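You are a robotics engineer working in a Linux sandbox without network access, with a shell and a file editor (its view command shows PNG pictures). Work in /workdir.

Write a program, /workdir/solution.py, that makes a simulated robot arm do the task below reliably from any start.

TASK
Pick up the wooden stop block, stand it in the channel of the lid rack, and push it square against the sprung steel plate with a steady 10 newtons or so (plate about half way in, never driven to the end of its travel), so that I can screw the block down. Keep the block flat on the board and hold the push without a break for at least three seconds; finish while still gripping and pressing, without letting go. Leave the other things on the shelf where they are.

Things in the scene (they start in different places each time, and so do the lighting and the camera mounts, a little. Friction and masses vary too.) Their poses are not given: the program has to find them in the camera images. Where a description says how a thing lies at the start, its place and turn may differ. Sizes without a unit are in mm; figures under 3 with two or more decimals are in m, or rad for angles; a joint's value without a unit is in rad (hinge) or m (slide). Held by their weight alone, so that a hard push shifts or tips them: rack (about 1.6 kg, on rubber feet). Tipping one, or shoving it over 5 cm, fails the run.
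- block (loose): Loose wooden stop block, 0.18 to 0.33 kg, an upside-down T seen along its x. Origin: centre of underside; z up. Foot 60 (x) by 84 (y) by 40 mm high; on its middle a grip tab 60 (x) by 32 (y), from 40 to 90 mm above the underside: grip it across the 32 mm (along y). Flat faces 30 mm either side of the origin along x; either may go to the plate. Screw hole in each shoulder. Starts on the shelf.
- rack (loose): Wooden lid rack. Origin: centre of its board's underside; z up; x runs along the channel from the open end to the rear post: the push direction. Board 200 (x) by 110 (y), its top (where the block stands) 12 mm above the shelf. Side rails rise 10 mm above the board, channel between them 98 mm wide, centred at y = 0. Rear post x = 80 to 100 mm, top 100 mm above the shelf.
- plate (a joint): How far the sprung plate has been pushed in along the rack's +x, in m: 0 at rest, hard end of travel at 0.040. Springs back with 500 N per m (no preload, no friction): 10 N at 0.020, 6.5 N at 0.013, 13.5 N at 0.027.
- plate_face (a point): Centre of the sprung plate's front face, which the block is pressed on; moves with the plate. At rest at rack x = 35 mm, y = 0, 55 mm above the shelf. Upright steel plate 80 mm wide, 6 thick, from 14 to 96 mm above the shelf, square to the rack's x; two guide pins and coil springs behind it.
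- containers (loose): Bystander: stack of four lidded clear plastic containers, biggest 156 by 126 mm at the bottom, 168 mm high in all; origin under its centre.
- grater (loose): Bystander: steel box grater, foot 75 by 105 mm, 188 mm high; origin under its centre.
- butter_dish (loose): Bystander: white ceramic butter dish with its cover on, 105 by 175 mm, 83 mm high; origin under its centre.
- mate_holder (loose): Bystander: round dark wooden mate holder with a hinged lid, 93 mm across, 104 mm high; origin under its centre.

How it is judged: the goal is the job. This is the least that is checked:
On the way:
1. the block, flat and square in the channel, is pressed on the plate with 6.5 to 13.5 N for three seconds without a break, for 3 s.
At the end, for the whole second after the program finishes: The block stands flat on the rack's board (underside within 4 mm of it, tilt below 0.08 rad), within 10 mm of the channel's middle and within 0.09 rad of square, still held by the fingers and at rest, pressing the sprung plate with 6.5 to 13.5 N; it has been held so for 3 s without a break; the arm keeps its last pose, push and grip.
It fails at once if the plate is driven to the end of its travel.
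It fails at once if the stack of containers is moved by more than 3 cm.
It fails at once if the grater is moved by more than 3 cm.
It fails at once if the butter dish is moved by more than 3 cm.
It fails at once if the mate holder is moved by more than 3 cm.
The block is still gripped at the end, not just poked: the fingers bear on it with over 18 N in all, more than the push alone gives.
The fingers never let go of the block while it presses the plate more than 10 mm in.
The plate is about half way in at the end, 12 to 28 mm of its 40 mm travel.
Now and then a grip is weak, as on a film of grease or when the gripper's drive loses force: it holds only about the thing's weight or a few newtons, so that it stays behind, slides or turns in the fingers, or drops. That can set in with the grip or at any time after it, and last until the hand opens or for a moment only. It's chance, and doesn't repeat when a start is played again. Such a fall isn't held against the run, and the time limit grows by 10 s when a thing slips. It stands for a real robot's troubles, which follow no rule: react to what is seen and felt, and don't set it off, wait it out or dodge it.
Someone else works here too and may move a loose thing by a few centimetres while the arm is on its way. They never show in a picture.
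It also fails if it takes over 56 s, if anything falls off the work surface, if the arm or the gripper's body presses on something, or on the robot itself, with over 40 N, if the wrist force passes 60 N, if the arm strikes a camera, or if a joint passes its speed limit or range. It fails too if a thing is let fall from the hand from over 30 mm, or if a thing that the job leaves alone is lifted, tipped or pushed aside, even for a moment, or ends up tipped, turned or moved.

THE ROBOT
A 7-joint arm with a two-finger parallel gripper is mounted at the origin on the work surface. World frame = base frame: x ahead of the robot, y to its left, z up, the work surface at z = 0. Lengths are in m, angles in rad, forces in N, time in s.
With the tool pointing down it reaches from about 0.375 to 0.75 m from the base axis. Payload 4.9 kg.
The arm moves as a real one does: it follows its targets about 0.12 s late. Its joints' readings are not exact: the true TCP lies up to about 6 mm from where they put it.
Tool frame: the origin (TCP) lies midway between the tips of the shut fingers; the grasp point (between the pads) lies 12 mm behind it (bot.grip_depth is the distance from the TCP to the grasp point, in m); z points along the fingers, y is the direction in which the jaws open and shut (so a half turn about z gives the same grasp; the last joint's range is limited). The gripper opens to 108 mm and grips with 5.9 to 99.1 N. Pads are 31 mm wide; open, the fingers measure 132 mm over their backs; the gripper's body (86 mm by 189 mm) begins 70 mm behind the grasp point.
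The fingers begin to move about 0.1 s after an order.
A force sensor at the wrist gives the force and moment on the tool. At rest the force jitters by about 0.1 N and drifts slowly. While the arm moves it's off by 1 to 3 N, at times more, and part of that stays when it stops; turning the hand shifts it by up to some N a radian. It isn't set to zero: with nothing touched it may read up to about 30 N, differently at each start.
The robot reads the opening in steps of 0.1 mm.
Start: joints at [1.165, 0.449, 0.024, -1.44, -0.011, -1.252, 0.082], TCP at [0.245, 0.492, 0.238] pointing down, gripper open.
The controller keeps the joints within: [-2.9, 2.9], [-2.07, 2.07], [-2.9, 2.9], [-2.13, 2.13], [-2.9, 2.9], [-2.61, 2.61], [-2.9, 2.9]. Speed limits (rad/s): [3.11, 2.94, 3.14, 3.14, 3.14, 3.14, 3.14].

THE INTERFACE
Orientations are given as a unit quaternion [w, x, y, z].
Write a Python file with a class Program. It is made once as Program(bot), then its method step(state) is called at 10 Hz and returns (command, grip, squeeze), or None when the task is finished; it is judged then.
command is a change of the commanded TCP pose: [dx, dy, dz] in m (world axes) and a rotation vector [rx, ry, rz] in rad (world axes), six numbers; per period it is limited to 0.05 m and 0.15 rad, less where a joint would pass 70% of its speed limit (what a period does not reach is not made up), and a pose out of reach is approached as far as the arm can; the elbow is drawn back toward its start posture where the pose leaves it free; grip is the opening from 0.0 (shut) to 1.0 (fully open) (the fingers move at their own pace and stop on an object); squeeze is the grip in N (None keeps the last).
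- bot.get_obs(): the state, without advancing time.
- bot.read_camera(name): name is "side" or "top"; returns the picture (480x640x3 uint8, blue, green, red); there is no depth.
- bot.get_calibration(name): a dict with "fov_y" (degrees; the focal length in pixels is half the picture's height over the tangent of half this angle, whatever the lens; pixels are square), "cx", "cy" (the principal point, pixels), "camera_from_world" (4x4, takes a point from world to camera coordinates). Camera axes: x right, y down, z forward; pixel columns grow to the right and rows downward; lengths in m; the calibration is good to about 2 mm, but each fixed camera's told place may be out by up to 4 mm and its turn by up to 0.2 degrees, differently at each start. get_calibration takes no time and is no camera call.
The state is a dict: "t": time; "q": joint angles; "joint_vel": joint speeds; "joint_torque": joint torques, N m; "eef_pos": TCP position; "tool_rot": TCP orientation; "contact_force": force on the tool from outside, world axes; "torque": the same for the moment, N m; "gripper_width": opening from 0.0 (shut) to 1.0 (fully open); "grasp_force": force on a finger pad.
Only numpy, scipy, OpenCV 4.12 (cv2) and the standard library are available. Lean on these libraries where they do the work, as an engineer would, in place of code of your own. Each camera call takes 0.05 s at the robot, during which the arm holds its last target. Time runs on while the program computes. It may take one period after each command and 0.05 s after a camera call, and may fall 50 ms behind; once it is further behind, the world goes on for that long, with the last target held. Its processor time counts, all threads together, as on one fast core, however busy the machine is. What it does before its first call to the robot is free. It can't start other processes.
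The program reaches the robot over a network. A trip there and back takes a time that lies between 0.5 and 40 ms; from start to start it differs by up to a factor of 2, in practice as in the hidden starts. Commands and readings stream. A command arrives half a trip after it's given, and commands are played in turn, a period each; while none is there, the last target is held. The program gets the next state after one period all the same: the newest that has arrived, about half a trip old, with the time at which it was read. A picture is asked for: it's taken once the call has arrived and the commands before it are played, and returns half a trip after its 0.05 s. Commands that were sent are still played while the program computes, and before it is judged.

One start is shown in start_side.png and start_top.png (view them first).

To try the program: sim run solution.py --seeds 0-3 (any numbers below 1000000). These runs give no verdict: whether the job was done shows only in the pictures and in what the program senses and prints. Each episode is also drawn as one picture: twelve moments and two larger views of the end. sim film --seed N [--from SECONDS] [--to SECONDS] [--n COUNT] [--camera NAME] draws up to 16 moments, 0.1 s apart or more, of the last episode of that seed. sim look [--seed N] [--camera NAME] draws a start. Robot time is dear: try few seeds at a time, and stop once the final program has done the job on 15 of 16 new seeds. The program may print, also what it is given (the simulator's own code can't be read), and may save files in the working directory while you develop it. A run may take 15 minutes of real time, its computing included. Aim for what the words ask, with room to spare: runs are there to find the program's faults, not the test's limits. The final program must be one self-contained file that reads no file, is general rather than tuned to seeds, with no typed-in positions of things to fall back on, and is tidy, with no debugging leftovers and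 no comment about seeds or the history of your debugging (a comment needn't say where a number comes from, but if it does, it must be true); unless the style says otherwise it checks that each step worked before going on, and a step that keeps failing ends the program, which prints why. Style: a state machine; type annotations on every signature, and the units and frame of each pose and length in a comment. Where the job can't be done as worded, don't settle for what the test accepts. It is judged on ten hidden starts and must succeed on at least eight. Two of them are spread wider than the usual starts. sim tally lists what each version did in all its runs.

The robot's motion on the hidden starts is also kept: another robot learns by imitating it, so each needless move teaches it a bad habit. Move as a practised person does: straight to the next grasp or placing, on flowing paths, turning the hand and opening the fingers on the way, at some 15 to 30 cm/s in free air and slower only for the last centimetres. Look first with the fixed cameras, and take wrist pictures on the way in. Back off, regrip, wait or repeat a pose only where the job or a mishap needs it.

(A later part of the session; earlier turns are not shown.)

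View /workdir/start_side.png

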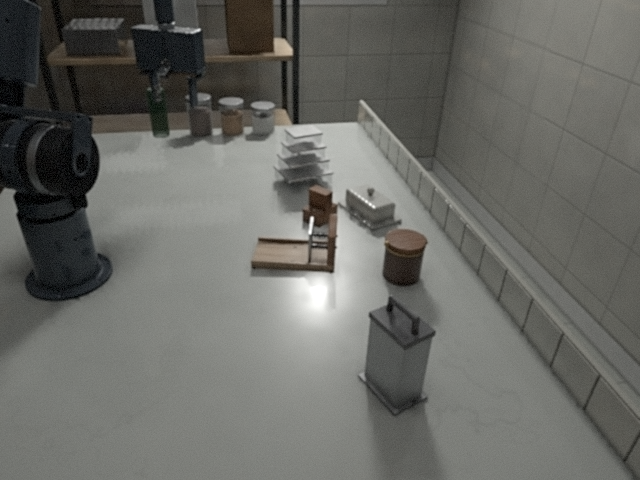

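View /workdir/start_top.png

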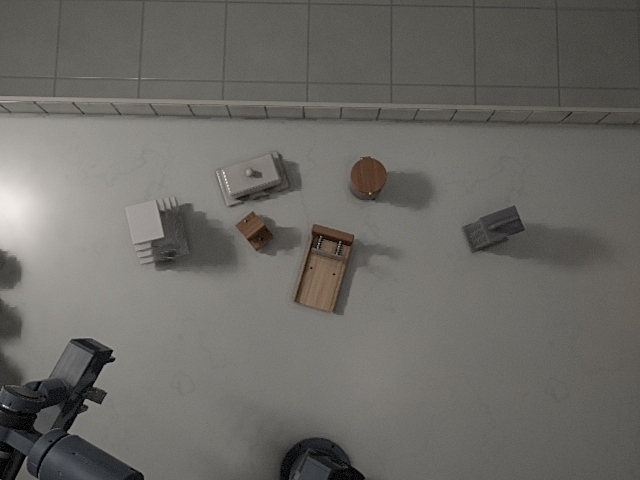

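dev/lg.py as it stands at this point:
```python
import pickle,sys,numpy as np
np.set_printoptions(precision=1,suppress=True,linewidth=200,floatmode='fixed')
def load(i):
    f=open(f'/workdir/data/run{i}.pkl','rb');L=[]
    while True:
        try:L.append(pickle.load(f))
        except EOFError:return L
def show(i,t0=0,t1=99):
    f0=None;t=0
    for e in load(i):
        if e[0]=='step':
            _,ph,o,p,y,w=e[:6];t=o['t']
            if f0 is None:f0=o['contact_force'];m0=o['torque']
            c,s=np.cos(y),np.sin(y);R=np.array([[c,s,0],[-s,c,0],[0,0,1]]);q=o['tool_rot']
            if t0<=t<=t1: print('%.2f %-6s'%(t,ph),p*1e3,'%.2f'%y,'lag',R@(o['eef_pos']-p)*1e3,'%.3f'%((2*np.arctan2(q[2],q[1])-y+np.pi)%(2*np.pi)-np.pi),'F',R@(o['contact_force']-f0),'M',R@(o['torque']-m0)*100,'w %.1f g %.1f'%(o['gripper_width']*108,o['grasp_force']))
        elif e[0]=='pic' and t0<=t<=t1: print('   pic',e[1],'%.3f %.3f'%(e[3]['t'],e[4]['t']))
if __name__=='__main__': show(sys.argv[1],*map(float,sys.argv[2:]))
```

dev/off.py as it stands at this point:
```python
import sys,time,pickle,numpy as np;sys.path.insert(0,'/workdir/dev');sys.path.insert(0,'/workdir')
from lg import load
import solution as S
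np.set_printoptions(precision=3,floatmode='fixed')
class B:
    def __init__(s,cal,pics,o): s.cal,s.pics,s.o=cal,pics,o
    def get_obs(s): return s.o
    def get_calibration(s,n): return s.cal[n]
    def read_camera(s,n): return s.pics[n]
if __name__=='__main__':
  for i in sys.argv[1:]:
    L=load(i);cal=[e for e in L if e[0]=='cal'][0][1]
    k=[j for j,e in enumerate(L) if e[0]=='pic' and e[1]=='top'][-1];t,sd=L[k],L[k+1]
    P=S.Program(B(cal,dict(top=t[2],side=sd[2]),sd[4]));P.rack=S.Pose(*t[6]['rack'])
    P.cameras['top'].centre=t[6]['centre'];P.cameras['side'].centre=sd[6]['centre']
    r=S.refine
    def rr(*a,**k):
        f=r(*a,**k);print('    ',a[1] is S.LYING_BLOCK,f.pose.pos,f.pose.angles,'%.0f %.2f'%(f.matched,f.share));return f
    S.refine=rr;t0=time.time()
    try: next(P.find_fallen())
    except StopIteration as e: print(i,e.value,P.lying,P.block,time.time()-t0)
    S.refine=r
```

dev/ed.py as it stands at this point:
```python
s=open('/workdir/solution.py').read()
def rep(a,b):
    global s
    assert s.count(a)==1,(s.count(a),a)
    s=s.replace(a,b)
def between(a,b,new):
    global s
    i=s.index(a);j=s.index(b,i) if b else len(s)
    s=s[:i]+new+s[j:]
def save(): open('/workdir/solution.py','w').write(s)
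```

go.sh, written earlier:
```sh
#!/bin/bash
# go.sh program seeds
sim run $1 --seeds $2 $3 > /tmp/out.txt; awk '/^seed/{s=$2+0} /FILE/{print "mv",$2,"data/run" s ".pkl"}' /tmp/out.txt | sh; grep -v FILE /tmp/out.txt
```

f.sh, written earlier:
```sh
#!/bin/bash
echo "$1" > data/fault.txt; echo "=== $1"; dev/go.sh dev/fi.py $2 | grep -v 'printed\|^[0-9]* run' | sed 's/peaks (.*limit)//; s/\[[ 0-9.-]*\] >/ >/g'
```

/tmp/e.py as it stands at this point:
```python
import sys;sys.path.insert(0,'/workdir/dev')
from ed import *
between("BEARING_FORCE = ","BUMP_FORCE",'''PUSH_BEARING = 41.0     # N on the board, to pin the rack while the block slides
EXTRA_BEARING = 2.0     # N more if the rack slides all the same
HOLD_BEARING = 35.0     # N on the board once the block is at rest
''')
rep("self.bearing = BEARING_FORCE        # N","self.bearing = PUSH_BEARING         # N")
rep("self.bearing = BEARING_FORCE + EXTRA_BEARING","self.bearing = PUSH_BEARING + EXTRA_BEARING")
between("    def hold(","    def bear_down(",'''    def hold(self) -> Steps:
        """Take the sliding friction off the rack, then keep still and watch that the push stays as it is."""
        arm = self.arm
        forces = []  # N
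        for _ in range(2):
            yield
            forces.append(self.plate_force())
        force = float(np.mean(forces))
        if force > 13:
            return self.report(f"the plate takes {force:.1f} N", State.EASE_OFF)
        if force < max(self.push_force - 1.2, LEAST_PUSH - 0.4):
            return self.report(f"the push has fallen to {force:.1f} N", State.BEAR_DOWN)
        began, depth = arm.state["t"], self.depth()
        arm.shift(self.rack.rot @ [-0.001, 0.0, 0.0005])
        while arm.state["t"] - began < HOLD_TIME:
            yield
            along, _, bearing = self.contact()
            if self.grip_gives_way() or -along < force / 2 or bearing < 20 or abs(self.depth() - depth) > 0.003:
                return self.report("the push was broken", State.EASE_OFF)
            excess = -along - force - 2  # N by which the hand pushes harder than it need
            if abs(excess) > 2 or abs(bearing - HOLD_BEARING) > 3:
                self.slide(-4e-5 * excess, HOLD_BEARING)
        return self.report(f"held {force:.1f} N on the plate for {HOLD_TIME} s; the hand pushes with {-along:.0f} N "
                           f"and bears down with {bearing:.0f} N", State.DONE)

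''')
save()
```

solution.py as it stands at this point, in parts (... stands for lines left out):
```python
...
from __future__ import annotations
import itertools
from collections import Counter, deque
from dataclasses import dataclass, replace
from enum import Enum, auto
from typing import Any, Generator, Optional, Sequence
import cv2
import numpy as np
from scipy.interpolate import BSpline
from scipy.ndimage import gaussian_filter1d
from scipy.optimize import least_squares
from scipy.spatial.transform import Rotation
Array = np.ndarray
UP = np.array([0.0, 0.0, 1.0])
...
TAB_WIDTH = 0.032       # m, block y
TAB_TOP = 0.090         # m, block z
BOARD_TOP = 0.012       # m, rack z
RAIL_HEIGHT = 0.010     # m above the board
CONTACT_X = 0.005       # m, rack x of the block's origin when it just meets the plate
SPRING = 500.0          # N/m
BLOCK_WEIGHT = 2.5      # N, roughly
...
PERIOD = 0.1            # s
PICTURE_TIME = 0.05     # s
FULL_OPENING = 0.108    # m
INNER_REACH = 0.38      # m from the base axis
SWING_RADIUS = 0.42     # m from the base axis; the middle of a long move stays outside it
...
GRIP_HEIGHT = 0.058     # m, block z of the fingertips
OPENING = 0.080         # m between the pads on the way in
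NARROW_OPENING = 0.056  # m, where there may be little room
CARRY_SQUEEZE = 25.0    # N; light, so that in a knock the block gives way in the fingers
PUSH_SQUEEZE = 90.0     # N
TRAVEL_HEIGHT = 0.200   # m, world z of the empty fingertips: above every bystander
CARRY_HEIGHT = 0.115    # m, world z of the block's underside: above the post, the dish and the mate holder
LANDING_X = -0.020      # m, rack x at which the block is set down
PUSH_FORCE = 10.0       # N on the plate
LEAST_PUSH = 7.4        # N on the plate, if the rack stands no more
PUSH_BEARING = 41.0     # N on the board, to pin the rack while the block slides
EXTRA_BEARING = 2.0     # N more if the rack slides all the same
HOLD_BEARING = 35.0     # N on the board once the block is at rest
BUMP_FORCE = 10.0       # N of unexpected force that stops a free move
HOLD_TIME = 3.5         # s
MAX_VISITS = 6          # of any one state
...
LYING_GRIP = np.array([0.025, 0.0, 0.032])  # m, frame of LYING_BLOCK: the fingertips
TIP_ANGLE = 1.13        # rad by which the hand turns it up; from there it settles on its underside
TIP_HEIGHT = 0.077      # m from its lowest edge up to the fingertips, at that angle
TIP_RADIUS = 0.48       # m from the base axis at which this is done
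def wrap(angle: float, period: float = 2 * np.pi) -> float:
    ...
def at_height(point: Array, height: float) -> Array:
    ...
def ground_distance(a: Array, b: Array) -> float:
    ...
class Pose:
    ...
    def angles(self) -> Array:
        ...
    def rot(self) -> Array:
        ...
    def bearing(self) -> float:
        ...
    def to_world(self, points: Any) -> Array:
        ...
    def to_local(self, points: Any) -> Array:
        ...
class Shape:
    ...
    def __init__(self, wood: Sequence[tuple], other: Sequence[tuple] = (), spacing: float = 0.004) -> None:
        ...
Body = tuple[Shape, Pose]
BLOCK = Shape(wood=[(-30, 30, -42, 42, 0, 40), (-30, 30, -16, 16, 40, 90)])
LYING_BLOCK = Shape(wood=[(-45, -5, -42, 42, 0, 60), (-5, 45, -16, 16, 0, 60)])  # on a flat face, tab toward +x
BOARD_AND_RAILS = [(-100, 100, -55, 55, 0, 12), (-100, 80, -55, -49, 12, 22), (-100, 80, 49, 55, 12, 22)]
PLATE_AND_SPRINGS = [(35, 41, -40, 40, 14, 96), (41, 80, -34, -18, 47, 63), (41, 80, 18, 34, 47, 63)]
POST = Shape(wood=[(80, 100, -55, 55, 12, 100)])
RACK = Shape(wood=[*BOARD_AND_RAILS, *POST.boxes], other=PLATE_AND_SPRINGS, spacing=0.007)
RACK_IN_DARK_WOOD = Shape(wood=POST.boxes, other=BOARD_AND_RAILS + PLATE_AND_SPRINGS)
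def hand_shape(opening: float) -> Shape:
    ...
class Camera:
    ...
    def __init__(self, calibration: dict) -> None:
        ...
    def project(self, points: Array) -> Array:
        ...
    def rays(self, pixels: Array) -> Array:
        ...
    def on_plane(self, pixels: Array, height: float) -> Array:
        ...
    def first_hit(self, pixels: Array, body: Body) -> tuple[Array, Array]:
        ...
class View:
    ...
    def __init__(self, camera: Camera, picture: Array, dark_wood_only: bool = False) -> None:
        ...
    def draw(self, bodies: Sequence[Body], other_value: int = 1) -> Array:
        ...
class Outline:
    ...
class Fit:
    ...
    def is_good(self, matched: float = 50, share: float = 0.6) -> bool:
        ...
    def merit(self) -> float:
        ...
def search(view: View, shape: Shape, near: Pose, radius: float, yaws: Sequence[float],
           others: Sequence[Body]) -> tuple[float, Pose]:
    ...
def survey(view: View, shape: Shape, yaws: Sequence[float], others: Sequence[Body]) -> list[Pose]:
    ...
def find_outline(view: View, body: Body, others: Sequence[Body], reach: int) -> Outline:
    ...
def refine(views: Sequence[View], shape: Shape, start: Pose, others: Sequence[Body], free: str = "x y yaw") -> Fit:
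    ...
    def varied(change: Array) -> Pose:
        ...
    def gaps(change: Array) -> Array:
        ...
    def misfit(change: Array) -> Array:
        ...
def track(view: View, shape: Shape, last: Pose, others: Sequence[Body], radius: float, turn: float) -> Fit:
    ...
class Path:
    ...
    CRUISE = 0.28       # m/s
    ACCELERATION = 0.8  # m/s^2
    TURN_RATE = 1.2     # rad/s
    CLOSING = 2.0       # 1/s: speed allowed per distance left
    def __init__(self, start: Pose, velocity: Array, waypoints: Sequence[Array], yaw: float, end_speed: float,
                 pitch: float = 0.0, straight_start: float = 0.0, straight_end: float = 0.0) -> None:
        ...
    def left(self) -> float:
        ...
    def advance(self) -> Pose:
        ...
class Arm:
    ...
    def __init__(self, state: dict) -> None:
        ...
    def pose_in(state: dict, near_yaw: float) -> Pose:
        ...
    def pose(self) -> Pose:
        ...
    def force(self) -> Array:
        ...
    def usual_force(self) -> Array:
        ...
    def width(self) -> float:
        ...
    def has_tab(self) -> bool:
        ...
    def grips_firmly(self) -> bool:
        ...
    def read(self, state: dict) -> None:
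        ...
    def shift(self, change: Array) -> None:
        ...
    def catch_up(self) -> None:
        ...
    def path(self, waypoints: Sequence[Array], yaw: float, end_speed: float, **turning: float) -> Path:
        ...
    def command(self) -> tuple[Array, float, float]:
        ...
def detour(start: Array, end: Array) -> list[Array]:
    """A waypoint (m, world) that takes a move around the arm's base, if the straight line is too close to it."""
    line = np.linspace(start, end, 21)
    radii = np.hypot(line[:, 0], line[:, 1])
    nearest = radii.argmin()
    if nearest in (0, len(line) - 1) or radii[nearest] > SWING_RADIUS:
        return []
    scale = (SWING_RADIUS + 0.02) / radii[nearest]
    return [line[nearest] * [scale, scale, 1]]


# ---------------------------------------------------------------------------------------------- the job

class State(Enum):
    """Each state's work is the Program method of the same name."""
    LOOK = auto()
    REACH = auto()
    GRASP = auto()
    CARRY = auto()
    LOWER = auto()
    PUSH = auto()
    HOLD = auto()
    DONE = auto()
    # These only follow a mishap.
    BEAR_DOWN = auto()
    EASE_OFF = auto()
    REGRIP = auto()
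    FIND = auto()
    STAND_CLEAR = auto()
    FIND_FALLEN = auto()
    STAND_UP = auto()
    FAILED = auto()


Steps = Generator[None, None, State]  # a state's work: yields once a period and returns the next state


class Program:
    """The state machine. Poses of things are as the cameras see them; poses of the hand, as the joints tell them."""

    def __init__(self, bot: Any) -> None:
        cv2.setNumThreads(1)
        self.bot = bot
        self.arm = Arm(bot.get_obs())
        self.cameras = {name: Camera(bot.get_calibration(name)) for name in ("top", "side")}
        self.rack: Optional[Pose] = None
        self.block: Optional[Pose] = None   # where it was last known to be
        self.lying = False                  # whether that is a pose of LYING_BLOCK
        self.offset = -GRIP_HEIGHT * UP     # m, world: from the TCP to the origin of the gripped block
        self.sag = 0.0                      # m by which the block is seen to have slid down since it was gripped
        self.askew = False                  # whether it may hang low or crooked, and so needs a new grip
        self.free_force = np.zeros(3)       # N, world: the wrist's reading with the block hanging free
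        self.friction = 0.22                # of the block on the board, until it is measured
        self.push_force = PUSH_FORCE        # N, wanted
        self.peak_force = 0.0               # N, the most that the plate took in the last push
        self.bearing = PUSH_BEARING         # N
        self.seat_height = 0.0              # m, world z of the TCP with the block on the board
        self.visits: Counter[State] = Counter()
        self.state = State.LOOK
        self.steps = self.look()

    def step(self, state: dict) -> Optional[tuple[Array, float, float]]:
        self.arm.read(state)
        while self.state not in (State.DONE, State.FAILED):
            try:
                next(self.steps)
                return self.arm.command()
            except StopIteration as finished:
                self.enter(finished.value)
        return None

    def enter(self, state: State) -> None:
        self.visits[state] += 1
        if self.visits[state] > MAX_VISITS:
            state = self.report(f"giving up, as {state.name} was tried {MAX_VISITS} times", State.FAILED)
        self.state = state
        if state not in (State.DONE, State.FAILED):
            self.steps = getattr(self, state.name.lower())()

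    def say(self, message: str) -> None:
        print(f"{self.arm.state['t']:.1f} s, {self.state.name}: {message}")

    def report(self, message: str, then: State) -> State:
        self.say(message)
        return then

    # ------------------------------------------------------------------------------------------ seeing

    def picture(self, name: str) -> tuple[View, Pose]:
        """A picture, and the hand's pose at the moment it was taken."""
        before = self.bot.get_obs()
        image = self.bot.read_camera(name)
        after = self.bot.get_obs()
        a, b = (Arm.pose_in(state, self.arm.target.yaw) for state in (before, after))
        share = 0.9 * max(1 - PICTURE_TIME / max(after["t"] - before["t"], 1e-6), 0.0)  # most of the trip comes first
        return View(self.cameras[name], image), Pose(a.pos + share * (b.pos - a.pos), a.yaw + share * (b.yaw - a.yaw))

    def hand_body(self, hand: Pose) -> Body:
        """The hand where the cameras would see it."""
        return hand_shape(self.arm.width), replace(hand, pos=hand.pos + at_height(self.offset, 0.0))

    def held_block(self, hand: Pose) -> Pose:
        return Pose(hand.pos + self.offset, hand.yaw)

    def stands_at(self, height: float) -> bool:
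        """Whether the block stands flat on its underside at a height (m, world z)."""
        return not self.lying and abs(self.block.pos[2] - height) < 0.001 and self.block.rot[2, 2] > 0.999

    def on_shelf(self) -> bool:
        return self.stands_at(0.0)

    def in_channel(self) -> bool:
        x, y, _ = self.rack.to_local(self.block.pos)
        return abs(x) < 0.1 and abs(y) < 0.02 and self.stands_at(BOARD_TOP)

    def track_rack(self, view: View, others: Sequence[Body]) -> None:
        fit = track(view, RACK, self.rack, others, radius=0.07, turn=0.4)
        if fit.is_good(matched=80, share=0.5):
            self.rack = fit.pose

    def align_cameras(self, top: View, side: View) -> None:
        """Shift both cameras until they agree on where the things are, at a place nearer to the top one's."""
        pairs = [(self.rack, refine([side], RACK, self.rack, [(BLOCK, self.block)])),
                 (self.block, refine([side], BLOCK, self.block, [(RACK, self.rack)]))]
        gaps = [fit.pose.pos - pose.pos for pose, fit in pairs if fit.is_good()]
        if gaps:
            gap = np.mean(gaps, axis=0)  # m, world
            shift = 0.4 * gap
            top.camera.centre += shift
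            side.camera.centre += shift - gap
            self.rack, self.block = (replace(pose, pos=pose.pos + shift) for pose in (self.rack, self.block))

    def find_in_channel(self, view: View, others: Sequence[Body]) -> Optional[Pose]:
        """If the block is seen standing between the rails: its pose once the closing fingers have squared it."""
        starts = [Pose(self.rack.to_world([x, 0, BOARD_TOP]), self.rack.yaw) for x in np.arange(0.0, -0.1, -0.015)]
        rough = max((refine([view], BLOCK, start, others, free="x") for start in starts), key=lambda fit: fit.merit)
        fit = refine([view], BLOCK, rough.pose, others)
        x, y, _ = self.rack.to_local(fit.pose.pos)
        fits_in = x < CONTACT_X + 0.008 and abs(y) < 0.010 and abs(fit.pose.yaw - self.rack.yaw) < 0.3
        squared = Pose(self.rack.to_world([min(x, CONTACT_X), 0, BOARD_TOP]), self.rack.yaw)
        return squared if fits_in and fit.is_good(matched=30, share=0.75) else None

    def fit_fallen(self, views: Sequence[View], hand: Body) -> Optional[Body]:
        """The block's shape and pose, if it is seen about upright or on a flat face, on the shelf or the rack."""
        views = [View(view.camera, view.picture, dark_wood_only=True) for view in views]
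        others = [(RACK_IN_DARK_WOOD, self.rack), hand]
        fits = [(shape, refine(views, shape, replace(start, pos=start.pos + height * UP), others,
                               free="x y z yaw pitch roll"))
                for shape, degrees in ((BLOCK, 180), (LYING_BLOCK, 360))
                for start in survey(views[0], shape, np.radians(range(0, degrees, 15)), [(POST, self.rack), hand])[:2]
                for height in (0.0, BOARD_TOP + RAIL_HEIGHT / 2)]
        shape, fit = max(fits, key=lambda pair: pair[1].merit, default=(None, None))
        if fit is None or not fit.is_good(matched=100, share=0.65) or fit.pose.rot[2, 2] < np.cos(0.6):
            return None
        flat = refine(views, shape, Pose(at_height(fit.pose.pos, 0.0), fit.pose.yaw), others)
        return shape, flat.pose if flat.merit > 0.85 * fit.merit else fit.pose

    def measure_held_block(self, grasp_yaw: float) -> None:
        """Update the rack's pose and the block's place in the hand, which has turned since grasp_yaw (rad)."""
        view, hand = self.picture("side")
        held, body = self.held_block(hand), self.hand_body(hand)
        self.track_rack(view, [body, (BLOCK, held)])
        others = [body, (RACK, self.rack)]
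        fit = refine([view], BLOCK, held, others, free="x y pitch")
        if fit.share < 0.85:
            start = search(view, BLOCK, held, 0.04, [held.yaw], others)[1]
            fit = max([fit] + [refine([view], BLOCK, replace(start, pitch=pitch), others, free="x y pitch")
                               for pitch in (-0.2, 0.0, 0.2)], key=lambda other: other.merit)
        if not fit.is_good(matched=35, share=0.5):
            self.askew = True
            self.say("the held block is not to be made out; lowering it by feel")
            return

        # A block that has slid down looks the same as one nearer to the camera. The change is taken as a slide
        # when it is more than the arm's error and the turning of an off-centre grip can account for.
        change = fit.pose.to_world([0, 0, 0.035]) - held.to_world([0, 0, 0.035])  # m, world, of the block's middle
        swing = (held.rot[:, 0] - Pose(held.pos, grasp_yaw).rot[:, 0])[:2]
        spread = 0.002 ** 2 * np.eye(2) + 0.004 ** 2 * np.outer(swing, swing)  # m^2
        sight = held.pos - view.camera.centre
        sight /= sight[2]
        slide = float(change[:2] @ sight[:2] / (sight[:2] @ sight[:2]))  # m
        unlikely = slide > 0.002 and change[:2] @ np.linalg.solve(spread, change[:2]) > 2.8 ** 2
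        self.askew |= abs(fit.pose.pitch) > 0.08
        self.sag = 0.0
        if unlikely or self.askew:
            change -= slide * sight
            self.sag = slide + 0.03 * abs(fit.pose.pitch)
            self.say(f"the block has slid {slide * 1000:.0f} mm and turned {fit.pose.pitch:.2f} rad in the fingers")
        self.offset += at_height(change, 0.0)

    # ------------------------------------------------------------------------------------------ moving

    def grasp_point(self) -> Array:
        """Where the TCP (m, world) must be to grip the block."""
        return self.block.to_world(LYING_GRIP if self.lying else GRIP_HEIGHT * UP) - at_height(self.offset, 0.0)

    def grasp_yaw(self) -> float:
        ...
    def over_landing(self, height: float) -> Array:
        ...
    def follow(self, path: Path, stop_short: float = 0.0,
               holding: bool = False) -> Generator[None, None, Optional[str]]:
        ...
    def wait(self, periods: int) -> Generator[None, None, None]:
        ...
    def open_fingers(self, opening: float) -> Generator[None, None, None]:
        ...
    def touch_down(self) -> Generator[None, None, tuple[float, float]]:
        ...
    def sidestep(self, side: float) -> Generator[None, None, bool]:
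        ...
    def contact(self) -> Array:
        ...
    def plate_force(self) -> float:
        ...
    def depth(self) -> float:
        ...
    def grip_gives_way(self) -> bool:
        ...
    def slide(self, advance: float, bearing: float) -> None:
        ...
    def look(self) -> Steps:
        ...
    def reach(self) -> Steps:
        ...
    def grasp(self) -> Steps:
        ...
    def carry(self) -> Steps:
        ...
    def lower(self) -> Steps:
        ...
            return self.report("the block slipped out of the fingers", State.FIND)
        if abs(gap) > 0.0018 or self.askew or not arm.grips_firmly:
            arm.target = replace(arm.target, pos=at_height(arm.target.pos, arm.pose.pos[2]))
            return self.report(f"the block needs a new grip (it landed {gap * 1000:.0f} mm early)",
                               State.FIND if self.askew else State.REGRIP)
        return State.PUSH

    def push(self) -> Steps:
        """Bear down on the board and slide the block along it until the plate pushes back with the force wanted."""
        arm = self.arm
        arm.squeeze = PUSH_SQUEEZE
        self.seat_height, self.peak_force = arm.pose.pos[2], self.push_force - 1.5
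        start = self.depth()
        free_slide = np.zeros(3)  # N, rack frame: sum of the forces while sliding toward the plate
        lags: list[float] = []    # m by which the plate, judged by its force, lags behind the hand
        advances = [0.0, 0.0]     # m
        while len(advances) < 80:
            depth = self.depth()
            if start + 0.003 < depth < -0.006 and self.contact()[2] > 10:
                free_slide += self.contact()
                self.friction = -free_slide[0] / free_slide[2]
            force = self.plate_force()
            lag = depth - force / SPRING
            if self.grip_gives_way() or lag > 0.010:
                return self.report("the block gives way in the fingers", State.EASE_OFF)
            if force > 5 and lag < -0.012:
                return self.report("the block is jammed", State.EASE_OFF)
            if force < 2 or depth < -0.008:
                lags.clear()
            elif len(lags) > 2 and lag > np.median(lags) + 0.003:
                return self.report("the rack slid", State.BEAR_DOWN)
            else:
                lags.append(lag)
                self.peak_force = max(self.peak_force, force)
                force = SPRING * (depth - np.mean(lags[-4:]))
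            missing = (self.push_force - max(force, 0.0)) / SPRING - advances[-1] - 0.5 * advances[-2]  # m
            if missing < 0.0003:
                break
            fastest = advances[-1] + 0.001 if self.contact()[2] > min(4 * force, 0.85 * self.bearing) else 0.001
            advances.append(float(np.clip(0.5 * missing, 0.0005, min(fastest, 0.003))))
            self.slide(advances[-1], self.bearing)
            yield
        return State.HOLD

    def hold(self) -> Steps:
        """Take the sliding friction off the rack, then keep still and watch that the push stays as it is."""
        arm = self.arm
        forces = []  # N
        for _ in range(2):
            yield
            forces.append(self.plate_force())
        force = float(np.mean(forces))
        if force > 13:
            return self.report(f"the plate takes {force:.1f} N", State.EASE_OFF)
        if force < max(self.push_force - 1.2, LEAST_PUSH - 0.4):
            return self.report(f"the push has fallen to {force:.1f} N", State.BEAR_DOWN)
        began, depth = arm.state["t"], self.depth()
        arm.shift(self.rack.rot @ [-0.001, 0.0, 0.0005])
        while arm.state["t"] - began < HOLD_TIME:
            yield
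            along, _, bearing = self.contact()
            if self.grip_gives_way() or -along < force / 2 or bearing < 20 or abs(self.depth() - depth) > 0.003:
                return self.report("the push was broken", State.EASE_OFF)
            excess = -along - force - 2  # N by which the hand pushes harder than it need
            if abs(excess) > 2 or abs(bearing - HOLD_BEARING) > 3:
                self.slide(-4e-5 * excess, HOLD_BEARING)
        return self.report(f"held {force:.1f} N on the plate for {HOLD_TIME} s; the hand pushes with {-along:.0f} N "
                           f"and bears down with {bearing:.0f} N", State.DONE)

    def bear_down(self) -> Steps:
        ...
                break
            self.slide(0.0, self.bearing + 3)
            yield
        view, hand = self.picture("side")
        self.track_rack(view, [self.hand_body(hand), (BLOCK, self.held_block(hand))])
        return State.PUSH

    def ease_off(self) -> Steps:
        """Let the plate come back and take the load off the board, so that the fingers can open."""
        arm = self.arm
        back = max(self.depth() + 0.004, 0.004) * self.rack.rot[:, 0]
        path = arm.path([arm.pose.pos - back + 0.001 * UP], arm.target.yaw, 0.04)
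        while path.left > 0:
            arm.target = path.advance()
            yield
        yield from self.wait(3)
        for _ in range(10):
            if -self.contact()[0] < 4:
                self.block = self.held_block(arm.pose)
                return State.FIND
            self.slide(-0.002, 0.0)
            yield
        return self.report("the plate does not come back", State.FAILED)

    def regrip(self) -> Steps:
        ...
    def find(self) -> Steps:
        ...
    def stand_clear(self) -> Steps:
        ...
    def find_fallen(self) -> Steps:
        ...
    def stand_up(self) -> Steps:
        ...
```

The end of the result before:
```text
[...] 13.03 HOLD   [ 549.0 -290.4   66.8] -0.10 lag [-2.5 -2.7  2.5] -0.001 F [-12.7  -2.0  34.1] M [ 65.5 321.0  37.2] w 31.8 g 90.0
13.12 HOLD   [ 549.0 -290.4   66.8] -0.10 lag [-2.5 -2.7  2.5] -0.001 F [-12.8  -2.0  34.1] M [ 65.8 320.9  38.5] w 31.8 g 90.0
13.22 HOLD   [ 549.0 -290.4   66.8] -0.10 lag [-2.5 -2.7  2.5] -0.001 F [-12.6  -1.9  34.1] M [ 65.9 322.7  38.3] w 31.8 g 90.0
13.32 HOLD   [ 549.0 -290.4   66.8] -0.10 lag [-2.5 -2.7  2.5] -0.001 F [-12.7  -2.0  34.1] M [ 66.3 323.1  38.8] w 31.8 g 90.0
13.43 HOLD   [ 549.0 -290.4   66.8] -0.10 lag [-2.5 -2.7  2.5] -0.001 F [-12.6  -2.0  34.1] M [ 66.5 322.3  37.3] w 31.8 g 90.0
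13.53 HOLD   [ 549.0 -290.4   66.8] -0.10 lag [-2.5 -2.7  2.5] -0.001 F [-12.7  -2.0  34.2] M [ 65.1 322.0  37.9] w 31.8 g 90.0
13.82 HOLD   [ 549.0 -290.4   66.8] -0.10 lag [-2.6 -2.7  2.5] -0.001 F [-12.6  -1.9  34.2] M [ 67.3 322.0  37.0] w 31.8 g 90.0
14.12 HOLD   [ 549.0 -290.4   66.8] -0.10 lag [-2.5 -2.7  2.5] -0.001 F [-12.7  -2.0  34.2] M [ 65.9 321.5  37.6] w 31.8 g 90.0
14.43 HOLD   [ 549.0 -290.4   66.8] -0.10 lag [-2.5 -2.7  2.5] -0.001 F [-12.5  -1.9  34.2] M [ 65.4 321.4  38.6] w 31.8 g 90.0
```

```bash
cd /workdir && cat > dev/seen.py <<'EOF'
import sys,numpy as np,cv2;sys.path.insert(0,'/workdir/dev');sys.path.insert(0,'/workdir')
from lg import load
from off import B
import solution as S
tiles=[]
for i in sys.argv[1:]:
    L=load(i);cal=[e for e in L if e[0]=='cal'][0][1]
    sd=[e for e in L if e[0]=='pic'][-1]
    if sd[5]!='DONE': continue
    P=S.Program(B(cal,dict(side=sd[2]),sd[4]));P.rack=S.Pose(*sd[6]['rack']);P.offset=sd[6]['offset'];P.cameras['side'].centre=sd[6]['centre']
    v,h=P.picture('side');b=P.held_block(h);hb=P.hand_body(h);d0=P.depth()
    P.track_rack(v,[hb,(S.BLOCK,b)]);d=S.View(v.camera,v.picture,True);out=[]
    for dx in(0,-.008,-.016):
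        st=S.Pose(b.to_world([dx,0,0]),b.yaw)
        f=S.refine([d],S.BLOCK,st,[hb,(S.RACK_IN_DARK_WOOD,P.rack)],'x');out.append('%.1f (%.0f %.2f)'%(P.rack.to_local(f.pose.pos)[0]*1e3-5,f.matched,f.share))
    f=S.refine([v],S.BLOCK,b,[hb,(S.RACK,P.rack)],'x')
    print(i,'depth %.1f %.1f'%(d0*1e3,P.depth()*1e3),'plain %.1f (%.0f %.2f)'%(P.rack.to_local(f.pose.pos)[0]*1e3-5,f.matched,f.share),'dark',out)
    p=v.camera.project(b.pos+[0,0,.04]).astype(int);c=lambda im:cv2.resize(im[p[1]-40:p[1]+40,p[0]-50:p[0]+50],None,fx=3,fy=3,interpolation=cv2.INTER_CUBIC)
    tiles.append(np.vstack([c(v.picture),c(cv2.cvtColor(np.uint8(np.clip(60+5*d.redness,0,255)),cv2.COLOR_GRAY2BGR))]))
while len(tiles)%4: tiles.append(0*tiles[0])
cv2.imwrite('pics/z.png',np.vstack([np.hstack(tiles[k:k+4]) for k in range(0,len(tiles),4)]))
EOF
python3 dev/seen.py 23 24 26 27 28 29 30 31 33 34 36
```

View /workdir/pics/z.png

```text
23 depth 21.7 21.4 plain 21.5 (21 0.63) dark ['20.5 (49 0.68)', '20.5 (49 0.68)', '20.4 (47 0.67)']
24 depth 20.6 20.7 plain 21.6 (31 0.70) dark ['20.3 (50 0.71)', '20.3 (50 0.71)', '20.3 (50 0.71)']
27 depth 21.9 21.2 plain 19.7 (22 0.52) dark ['19.7 (50 0.72)', '19.7 (52 0.74)', '19.7 (52 0.74)']
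28 depth 16.3 16.3 plain 15.3 (19 1.00) dark ['15.6 (55 0.78)', '15.6 (55 0.78)', '-1.0 (1 0.03)']
31 depth 22.8 21.5 plain 21.9 (30 0.76) dark ['22.6 (41 0.56)', '22.6 (41 0.56)', '22.4 (44 0.59)']
33 depth 21.2 20.9 plain 22.1 (23 0.55) dark ['19.6 (47 0.67)', '19.6 (47 0.67)', '19.6 (47 0.67)']
34 depth 18.6 17.7 plain 18.2 (28 0.76) dark ['17.9 (71 0.87)', '17.9 (71 0.87)', '17.9 (70 0.87)']
36 depth 21.8 21.7 plain 22.6 (20 0.87) dark ['21.1 (68 0.82)', '21.1 (68 0.82)', '5.7 (2 0.03)']
```

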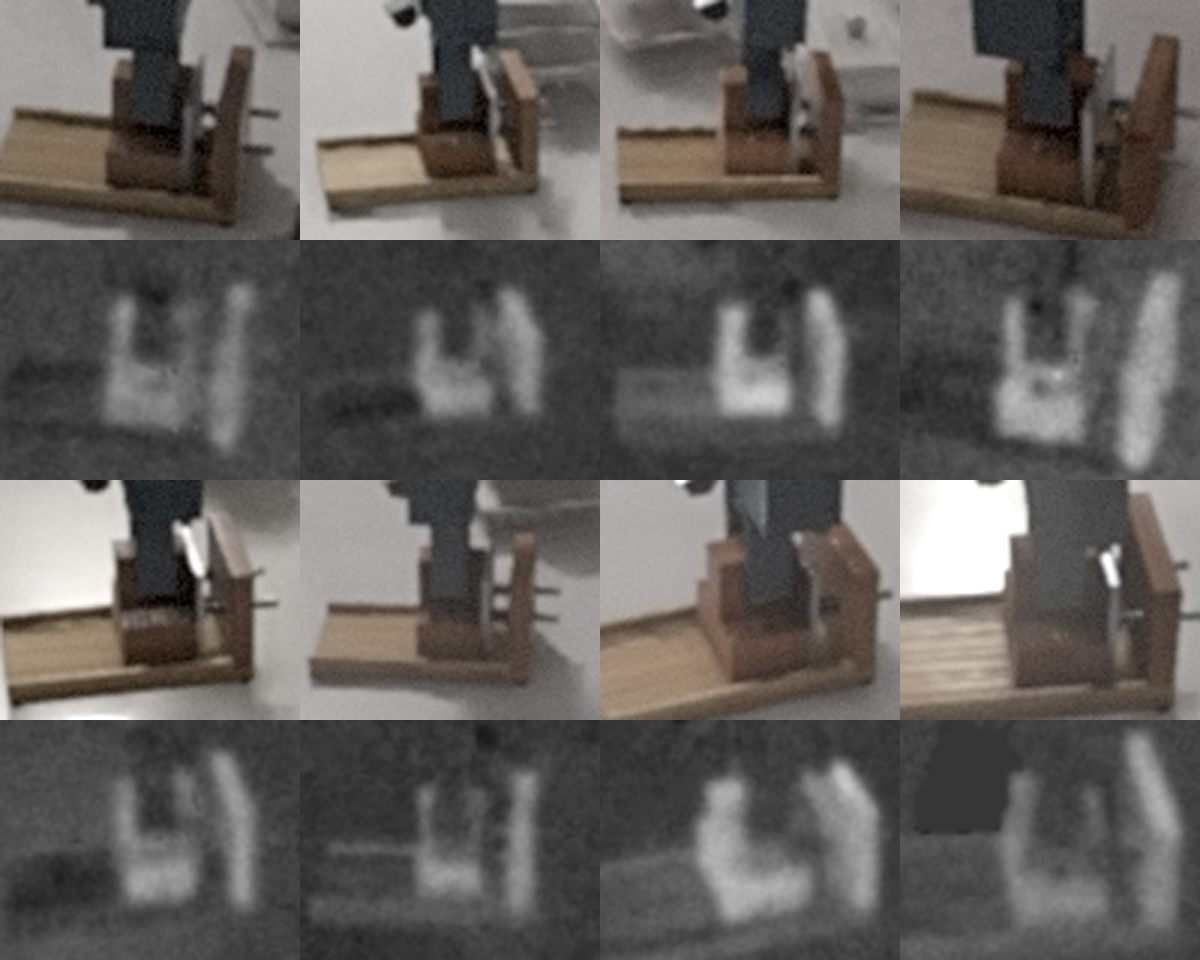

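```bash
cd /workdir && cat > /tmp/e.py <<'EOF'
import sys;sys.path.insert(0,'/workdir/dev')
from ed import *
rep("LEAST_PUSH = 7.4        # N on the plate, if the rack stands no more","LEAST_PUSH = 7.2        # N on the plate that will do if the rack begins to slide")
rep("EXTRA_BEARING = 2.0     # N more if the rack slides all the same","EXTRA_BEARING = 4.0     # N more in a second try, if the rack slid too early")
rep("    BEAR_DOWN = auto()\n","")
rep('''        self.push_force = PUSH_FORCE        # N, wanted
        self.peak_force = 0.0               # N, the most that the plate took in the last push
''','''        self.force = 0.0                    # N on the plate
''')
rep("self.bearing = PUSH_BEARING         # N","self.bearing_force = PUSH_BEARING   # N on the board")
rep('''    # ------------------------------------------------------------------------------------------ moving
''','''    def seen_depth(self) -> Optional[float]:
        """How far (m) the held block is seen to press the plate in, if it can be made out."""
        view, hand = self.picture("side")
        held, body = self.held_block(hand), self.hand_body(hand)
        self.track_rack(view, [body, (BLOCK, held)])
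        views, others = [View(view.camera, view.picture, dark_wood_only=True)], [body, (RACK_IN_DARK_WOOD, self.rack)]
        starts = [replace(held, pos=held.to_world([x, 0, 0])) for x in (0.0, -0.008, -0.016)]
        fit = max((refine(views, BLOCK, start, others, free="x") for start in starts), key=lambda fit: fit.merit)
        return float(self.rack.to_local(fit.pose.pos)[0]) - CONTACT_X if fit.is_good(matched=30, share=0.45) else None

    # ------------------------------------------------------------------------------------------ moving
''')
between("    def push(","    def ease_off(",'''    def push(self) -> Steps:
        """Bear down on the board and slide the block along it until the plate pushes back with the force wanted."""
        arm = self.arm
        arm.squeeze = PUSH_SQUEEZE
        self.seat_height, start, most_bearing = arm.pose.pos[2], self.depth(), 0.0
        free_slide = np.zeros(3)    # N, rack frame: sum of the forces while sliding toward the plate
        lags: list[float] = []      # m by which the plate, judged by its force, lags behind the hand
        advances = [0.0, 0.0]       # m in each period
        while len(advances) == 2 or any(advances[-2:]):
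            depth, bearing = self.depth(), self.contact()[2]
            most_bearing = max(most_bearing, bearing)
            if self.grip_gives_way() or bearing < 0.6 * most_bearing - 3:
                return self.report("the block gives way in the fingers", State.EASE_OFF)
            if start + 0.003 < depth < -0.006 and bearing > 10:
                free_slide += self.contact()
                self.friction = -free_slide[0] / free_slide[2]
            felt = self.plate_force()
            lag = depth - felt / SPRING
            if felt > 2 and len(lags) > 2 and lag > np.median(lags) + 0.003:
                self.say(f"the rack begins to slide at {self.force:.1f} N; pushing no further")
                self.slide(-advances[-1], self.bearing_force)
                yield from self.wait(3)
                break
            if lag > 0.010 or (felt > 5 and lag < -0.012) or len(advances) > 80:
                return self.report("the plate is not felt where it should be", State.EASE_OFF)
            lags = [*lags, lag] if felt > 2 and depth > -0.008 else []
            self.force = SPRING * (depth - np.mean(lags[-4:])) if lags else max(felt, 0.0)
            missing = (PUSH_FORCE - self.force) / SPRING - advances[-1] - 0.5 * advances[-2]  # m
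            fastest = advances[-1] + 0.001 if bearing > min(4 * self.force, 0.85 * self.bearing_force) else 0.001
            advances.append(float(np.clip(0.5 * missing, 0.0005, min(fastest, 0.003))) if missing > 0.0004 else 0.0)
            self.slide(advances[-1], self.bearing_force)
            yield
        if self.force < LEAST_PUSH:
            self.bearing_force = PUSH_BEARING + EXTRA_BEARING
            return self.report(f"{self.force:.1f} N is too little", State.EASE_OFF)
        return State.HOLD

    def hold(self) -> Steps:
        """Take the sliding friction off the rack, keep still, and see that the plate is about half way in."""
        arm = self.arm
        began, depth = arm.state["t"], self.depth()
        arm.shift(self.rack.rot @ [-0.001, 0.0, 0.0005])
        while arm.state["t"] - began < HOLD_TIME:
            yield
            along, _, bearing = self.contact()
            if self.grip_gives_way() or -along < self.force / 2 or bearing < 20 or abs(self.depth() - depth) > 0.003:
                return self.report("the push was broken", State.EASE_OFF)
            excess = -along - self.force - 2  # N by which the hand pushes harder than it need
            if abs(excess) > 2 or abs(bearing - HOLD_BEARING) > 3:
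                self.slide(-4e-5 * excess, HOLD_BEARING)
        seen = self.seen_depth()
        sight = "the plate cannot be checked by eye" if seen is None else f"the plate is seen {seen * 1000:.1f} mm in"
        if seen is not None and abs(seen - PUSH_FORCE / SPRING) > 0.0065:
            return self.report(sight, State.EASE_OFF)
        return self.report(f"held {self.force:.1f} N on the plate for {HOLD_TIME} s; {sight}", State.DONE)

''')
save()
EOF
python3 /tmp/e.py; dev/go.sh dev/w.py 27,34,37,38 | grep -v 'printed\|drawn'; for s in 34; do python3 dev/lg.py $s | cut -c1-150 | grep 'PUSH\|HOLD\|BEAR' | tail -n +14| awk 'NR<22 || NR%4==0'; echo; done
```

```text
seed 27: ran (15.78 s, 0.23 s of it while the program computed)
  peaks (forces smoothed over 0.04 s; joint_speed as a share of its limit): {'wrist_N': 45.97, 'joint_speed': 0.23}; upsets: ['block was moved 32 mm at 2.2 s']
    14.3 s, HOLD: held 9.8 N on the plate for 3.5 s; the plate is seen 19.7 mm in
       0.0 REACH > 4.1 GRASP > 4.5 CARRY[  1.  -4. -58.] > 7.4 LOWER[  0.  -2. -58.] > 8.6 PUSH > 10.8 HOLD > 14.3 DONE
      END rack moved [-0.1  0.1] depth 20.5 seen 19.3 (21 0.51) mu 0.188 [-11.7   0.4  36.7]
seed 34: ran (15.25 s, 0.17 s of it while the program computed)
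  peaks (forces smoothed over 0.04 s; joint_speed as a share of its limit): {'wrist_N': 46.0, 'joint_speed': 0.17}
    10.0 s, PUSH: the rack begins to slide at 8.3 N; pushing no further
    13.8 s, HOLD: held 8.3 N on the plate for 3.5 s; the plate is seen 16.3 mm in
       0.0 REACH > 3.3 GRASP > 3.7 CARRY[  4.  -3. -58.] > 7.0 LOWER[  1.  -4. -58.] > 8.1 PUSH > 10.3 HOLD > 13.8 DONE
      END rack moved [-0.1  0.1] depth 16.7 seen 16.9 (32 0.87) mu 0.205 [-9.5 -1.1 32.9]
seed 37: ran (15.82 s, 0.18 s of it while the program computed)
  peaks (forces smoothed over 0.04 s; joint_speed as a share of its limit): {'wrist_N': 52.04, 'joint_speed': 0.52}
    14.4 s, HOLD: held 9.8 N on the plate for 3.5 s; the plate is seen 20.9 mm in
       0.0 REACH > 4.2 GRASP > 4.6 CARRY[  4.  -1. -58.] > 7.4 LOWER[  3.   1. -58.] > 8.5 PUSH > 10.9 HOLD > 14.4 DONE
      END rack moved [0.  0.4] depth 20.1 seen 19.8 (33 0.88) mu 0.172 [-12.5  -0.2  33.7]
seed 38: ran (16.62 s, 0.17 s of it while the program computed)
  peaks (forces smoothed over 0.04 s; joint_speed as a share of its limit): {'wrist_N': 51.47, 'joint_speed': 0.37}; upsets: ['block was moved 34 mm at 1.4 s']
    5.9 s, CARRY: the block has slid 3 mm and turned 0.00 rad in the fingers
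    11.3 s, PUSH: the rack begins to slide at 9.7 N; pushing no further
    15.1 s, HOLD: held 9.7 N on the plate for 3.5 s; the plate is seen 23.5 mm in
       0.0 REACH > 3.3 GRASP > 3.6 CARRY[  9.   2. -58.] > 7.1 LOWER[  3.   3. -58.] > 8.4 PUSH > 11.6 HOLD > 15.1 DONE
      END rack moved [-0.1 -0. ] depth 23.8 seen 24.0 (21 0.62) mu 0.274 [-13.3  -0.3  34.5]
4 run
9.37 PUSH   [ 493.3 -174.9   67.6] 0.14 lag [-9.0 -2.1  2.8] -0.001 F [-11.8   0.7  38.9] M [ 43.2 237.9  27.9] w 31.8 g 90.0
9.47 PUSH   [ 496.3 -174.5   67.6] 0.14 lag [-9.5 -2.1  2.7] -0.001 F [-12.6   0.5  40.0] M [ 43.7 263.3  32.1] w 31.8 g 90.0
9.57 PUSH   [ 498.4 -174.2   67.7] 0.14 lag [-9.1 -2.1  2.7] -0.001 F [-14.6   0.7  41.2] M [ 43.6 293.3  38.2] w 31.8 g 90.0
9.67 PUSH   [ 499.9 -174.0   67.8] 0.14 lag [-8.0 -2.1  2.6] -0.001 F [-15.4   1.3  41.8] M [ 41.6 321.8  41.8] w 31.8 g 90.0
9.77 PUSH   [ 501.1 -173.9   67.9] 0.14 lag [-7.1 -2.1  2.5] -0.000 F [-16.2   1.3  41.5] M [ 39.3 345.3  46.5] w 31.8 g 90.0
9.87 PUSH   [ 501.7 -173.8   67.9] 0.14 lag [-6.3 -2.0  2.4] -0.000 F [-17.3   1.2  40.8] M [ 35.9 357.6  48.0] w 31.8 g 90.0
9.97 PUSH   [ 501.1 -173.9   67.9] 0.14 lag [-4.1 -2.1  2.5] -0.001 F [-13.9   0.0  35.3] M [  5.0 273.2  34.8] w 31.8 g 90.0
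10.07 PUSH   [ 501.1 -173.9   67.9] 0.14 lag [-2.6 -2.1  2.5] -0.001 F [-13.6   0.0  36.0] M [ 12.0 281.8  34.2] w 31.8 g 90.0
10.17 PUSH   [ 501.1 -173.9   67.9] 0.14 lag [-2.4 -2.2  2.5] -0.001 F [-15.0   1.8  43.0] M [ 55.2 299.9  37.5] w 31.8 g 90.0
10.27 HOLD   [ 500.1 -174.0   68.4] 0.14 lag [-1.4 -2.1  1.9] -0.001 F [-15.6   2.2  43.2] M [ 63.2 314.0  36.7] w 31.8 g 90.0
10.37 HOLD   [ 499.9 -174.0   68.6] 0.14 lag [-1.3 -2.2  1.7] -0.001 F [-13.9   1.3  41.0] M [ 42.2 275.0  37.8] w 31.8 g 90.0
10.47 HOLD   [ 499.9 -174.0   68.6] 0.14 lag [-1.3 -2.2  1.7] -0.001 F [-11.4   0.1  34.0] M [ 16.1 217.1  34.3] w 31.8 g 90.0
10.57 HOLD   [ 499.9 -174.0   68.6] 0.14 lag [-1.4 -2.1  1.7] -0.001 F [-9.8 -0.8 29.9] M [ -3.1 185.4  32.9] w 31.8 g 90.0
10.67 HOLD   [ 499.9 -174.0   68.6] 0.14 lag [-1.4 -2.1  1.7] -0.001 F [-9.4 -0.9 30.2] M [ -3.1 182.4  31.8] w 31.8 g 90.0
10.77 HOLD   [ 499.9 -174.0   68.6] 0.14 lag [-1.4 -2.1  1.8] -0.001 F [-9.5 -0.8 30.2] M [ -1.9 180.1  32.3] w 31.8 g 90.0
10.87 HOLD   [ 499.9 -174.0   68.6] 0.14 lag [-1.4 -2.1  1.7] -0.001 F [-9.3 -0.8 30.4] M [ -1.2 180.2  31.1] w 31.8 g 90.0
10.97 HOLD   [ 499.9 -174.0   68.6] 0.14 lag [-1.4 -2.1  1.7] -0.001 F [-9.5 -0.9 30.3] M [ -1.4 181.1  31.4] w 31.8 g 90.0
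11.07 HOLD   [ 499.9 -174.0   68.6] 0.14 lag [-1.4 -2.1  1.7] -0.001 F [-9.4 -0.8 30.3] M [ -2.1 180.9  30.7] w 31.8 g 90.0
11.17 HOLD   [ 499.9 -174.0   68.6] 0.14 lag [-1.4 -2.1  1.7] -0.001 F [-9.5 -0.8 30.4] M [ -1.2 179.9  31.2] w 31.8 g 90.0
11.27 HOLD   [ 499.9 -174.0   68.6] 0.14 lag [-1.4 -2.2  1.8] -0.001 F [-9.5 -0.8 30.4] M [ -2.0 180.9  32.0] w 31.8 g 90.0
11.37 HOLD   [ 499.9 -174.0   68.6] 0.14 lag [-1.4 -2.1  1.7] -0.001 F [-9.5 -0.7 30.3] M [ -1.7 179.6  32.0] w 31.8 g 90.0
11.67 HOLD   [ 499.9 -174.0   68.6] 0.14 lag [-1.4 -2.1  1.7] -0.000 F [-9.5 -0.7 30.2] M [ -1.6 180.4  31.8] w 31.8 g 90.0
12.07 HOLD   [ 499.9 -174.0   68.6] 0.14 lag [-1.4 -2.1  1.7] -0.001 F [-9.4 -0.8 30.3] M [ -1.9 180.3  32.3] w 31.8 g 90.0
12.47 HOLD   [ 499.9 -174.0   68.6] 0.14 lag [-1.4 -2.1  1.8] -0.001 F [-9.4 -0.8 30.3] M [ -1.0 181.4  31.2] w 31.8 g 90.0
12.87 HOLD   [ 499.9 -174.0   68.6] 0.14 lag [-1.4 -2.1  1.7] -0.000 F [-9.7 -0.8 30.2] M [ -2.1 179.6  31.1] w 31.8 g 90.0
13.27 HOLD   [ 499.9 -174.0   68.6] 0.14 lag [-1.4 -2.1  1.7] -0.000 F [-9.4 -0.7 30.3] M [ -2.7 180.7  32.1] w 31.8 g 90.0
13.67 HOLD   [ 499.9 -174.0   68.6] 0.14 lag [-1.4 -2.1  1.7] -0.001 F [-9.5 -0.9 30.3] M [ -2.7 180.0  31.2] w 31.8 g 90.0
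```

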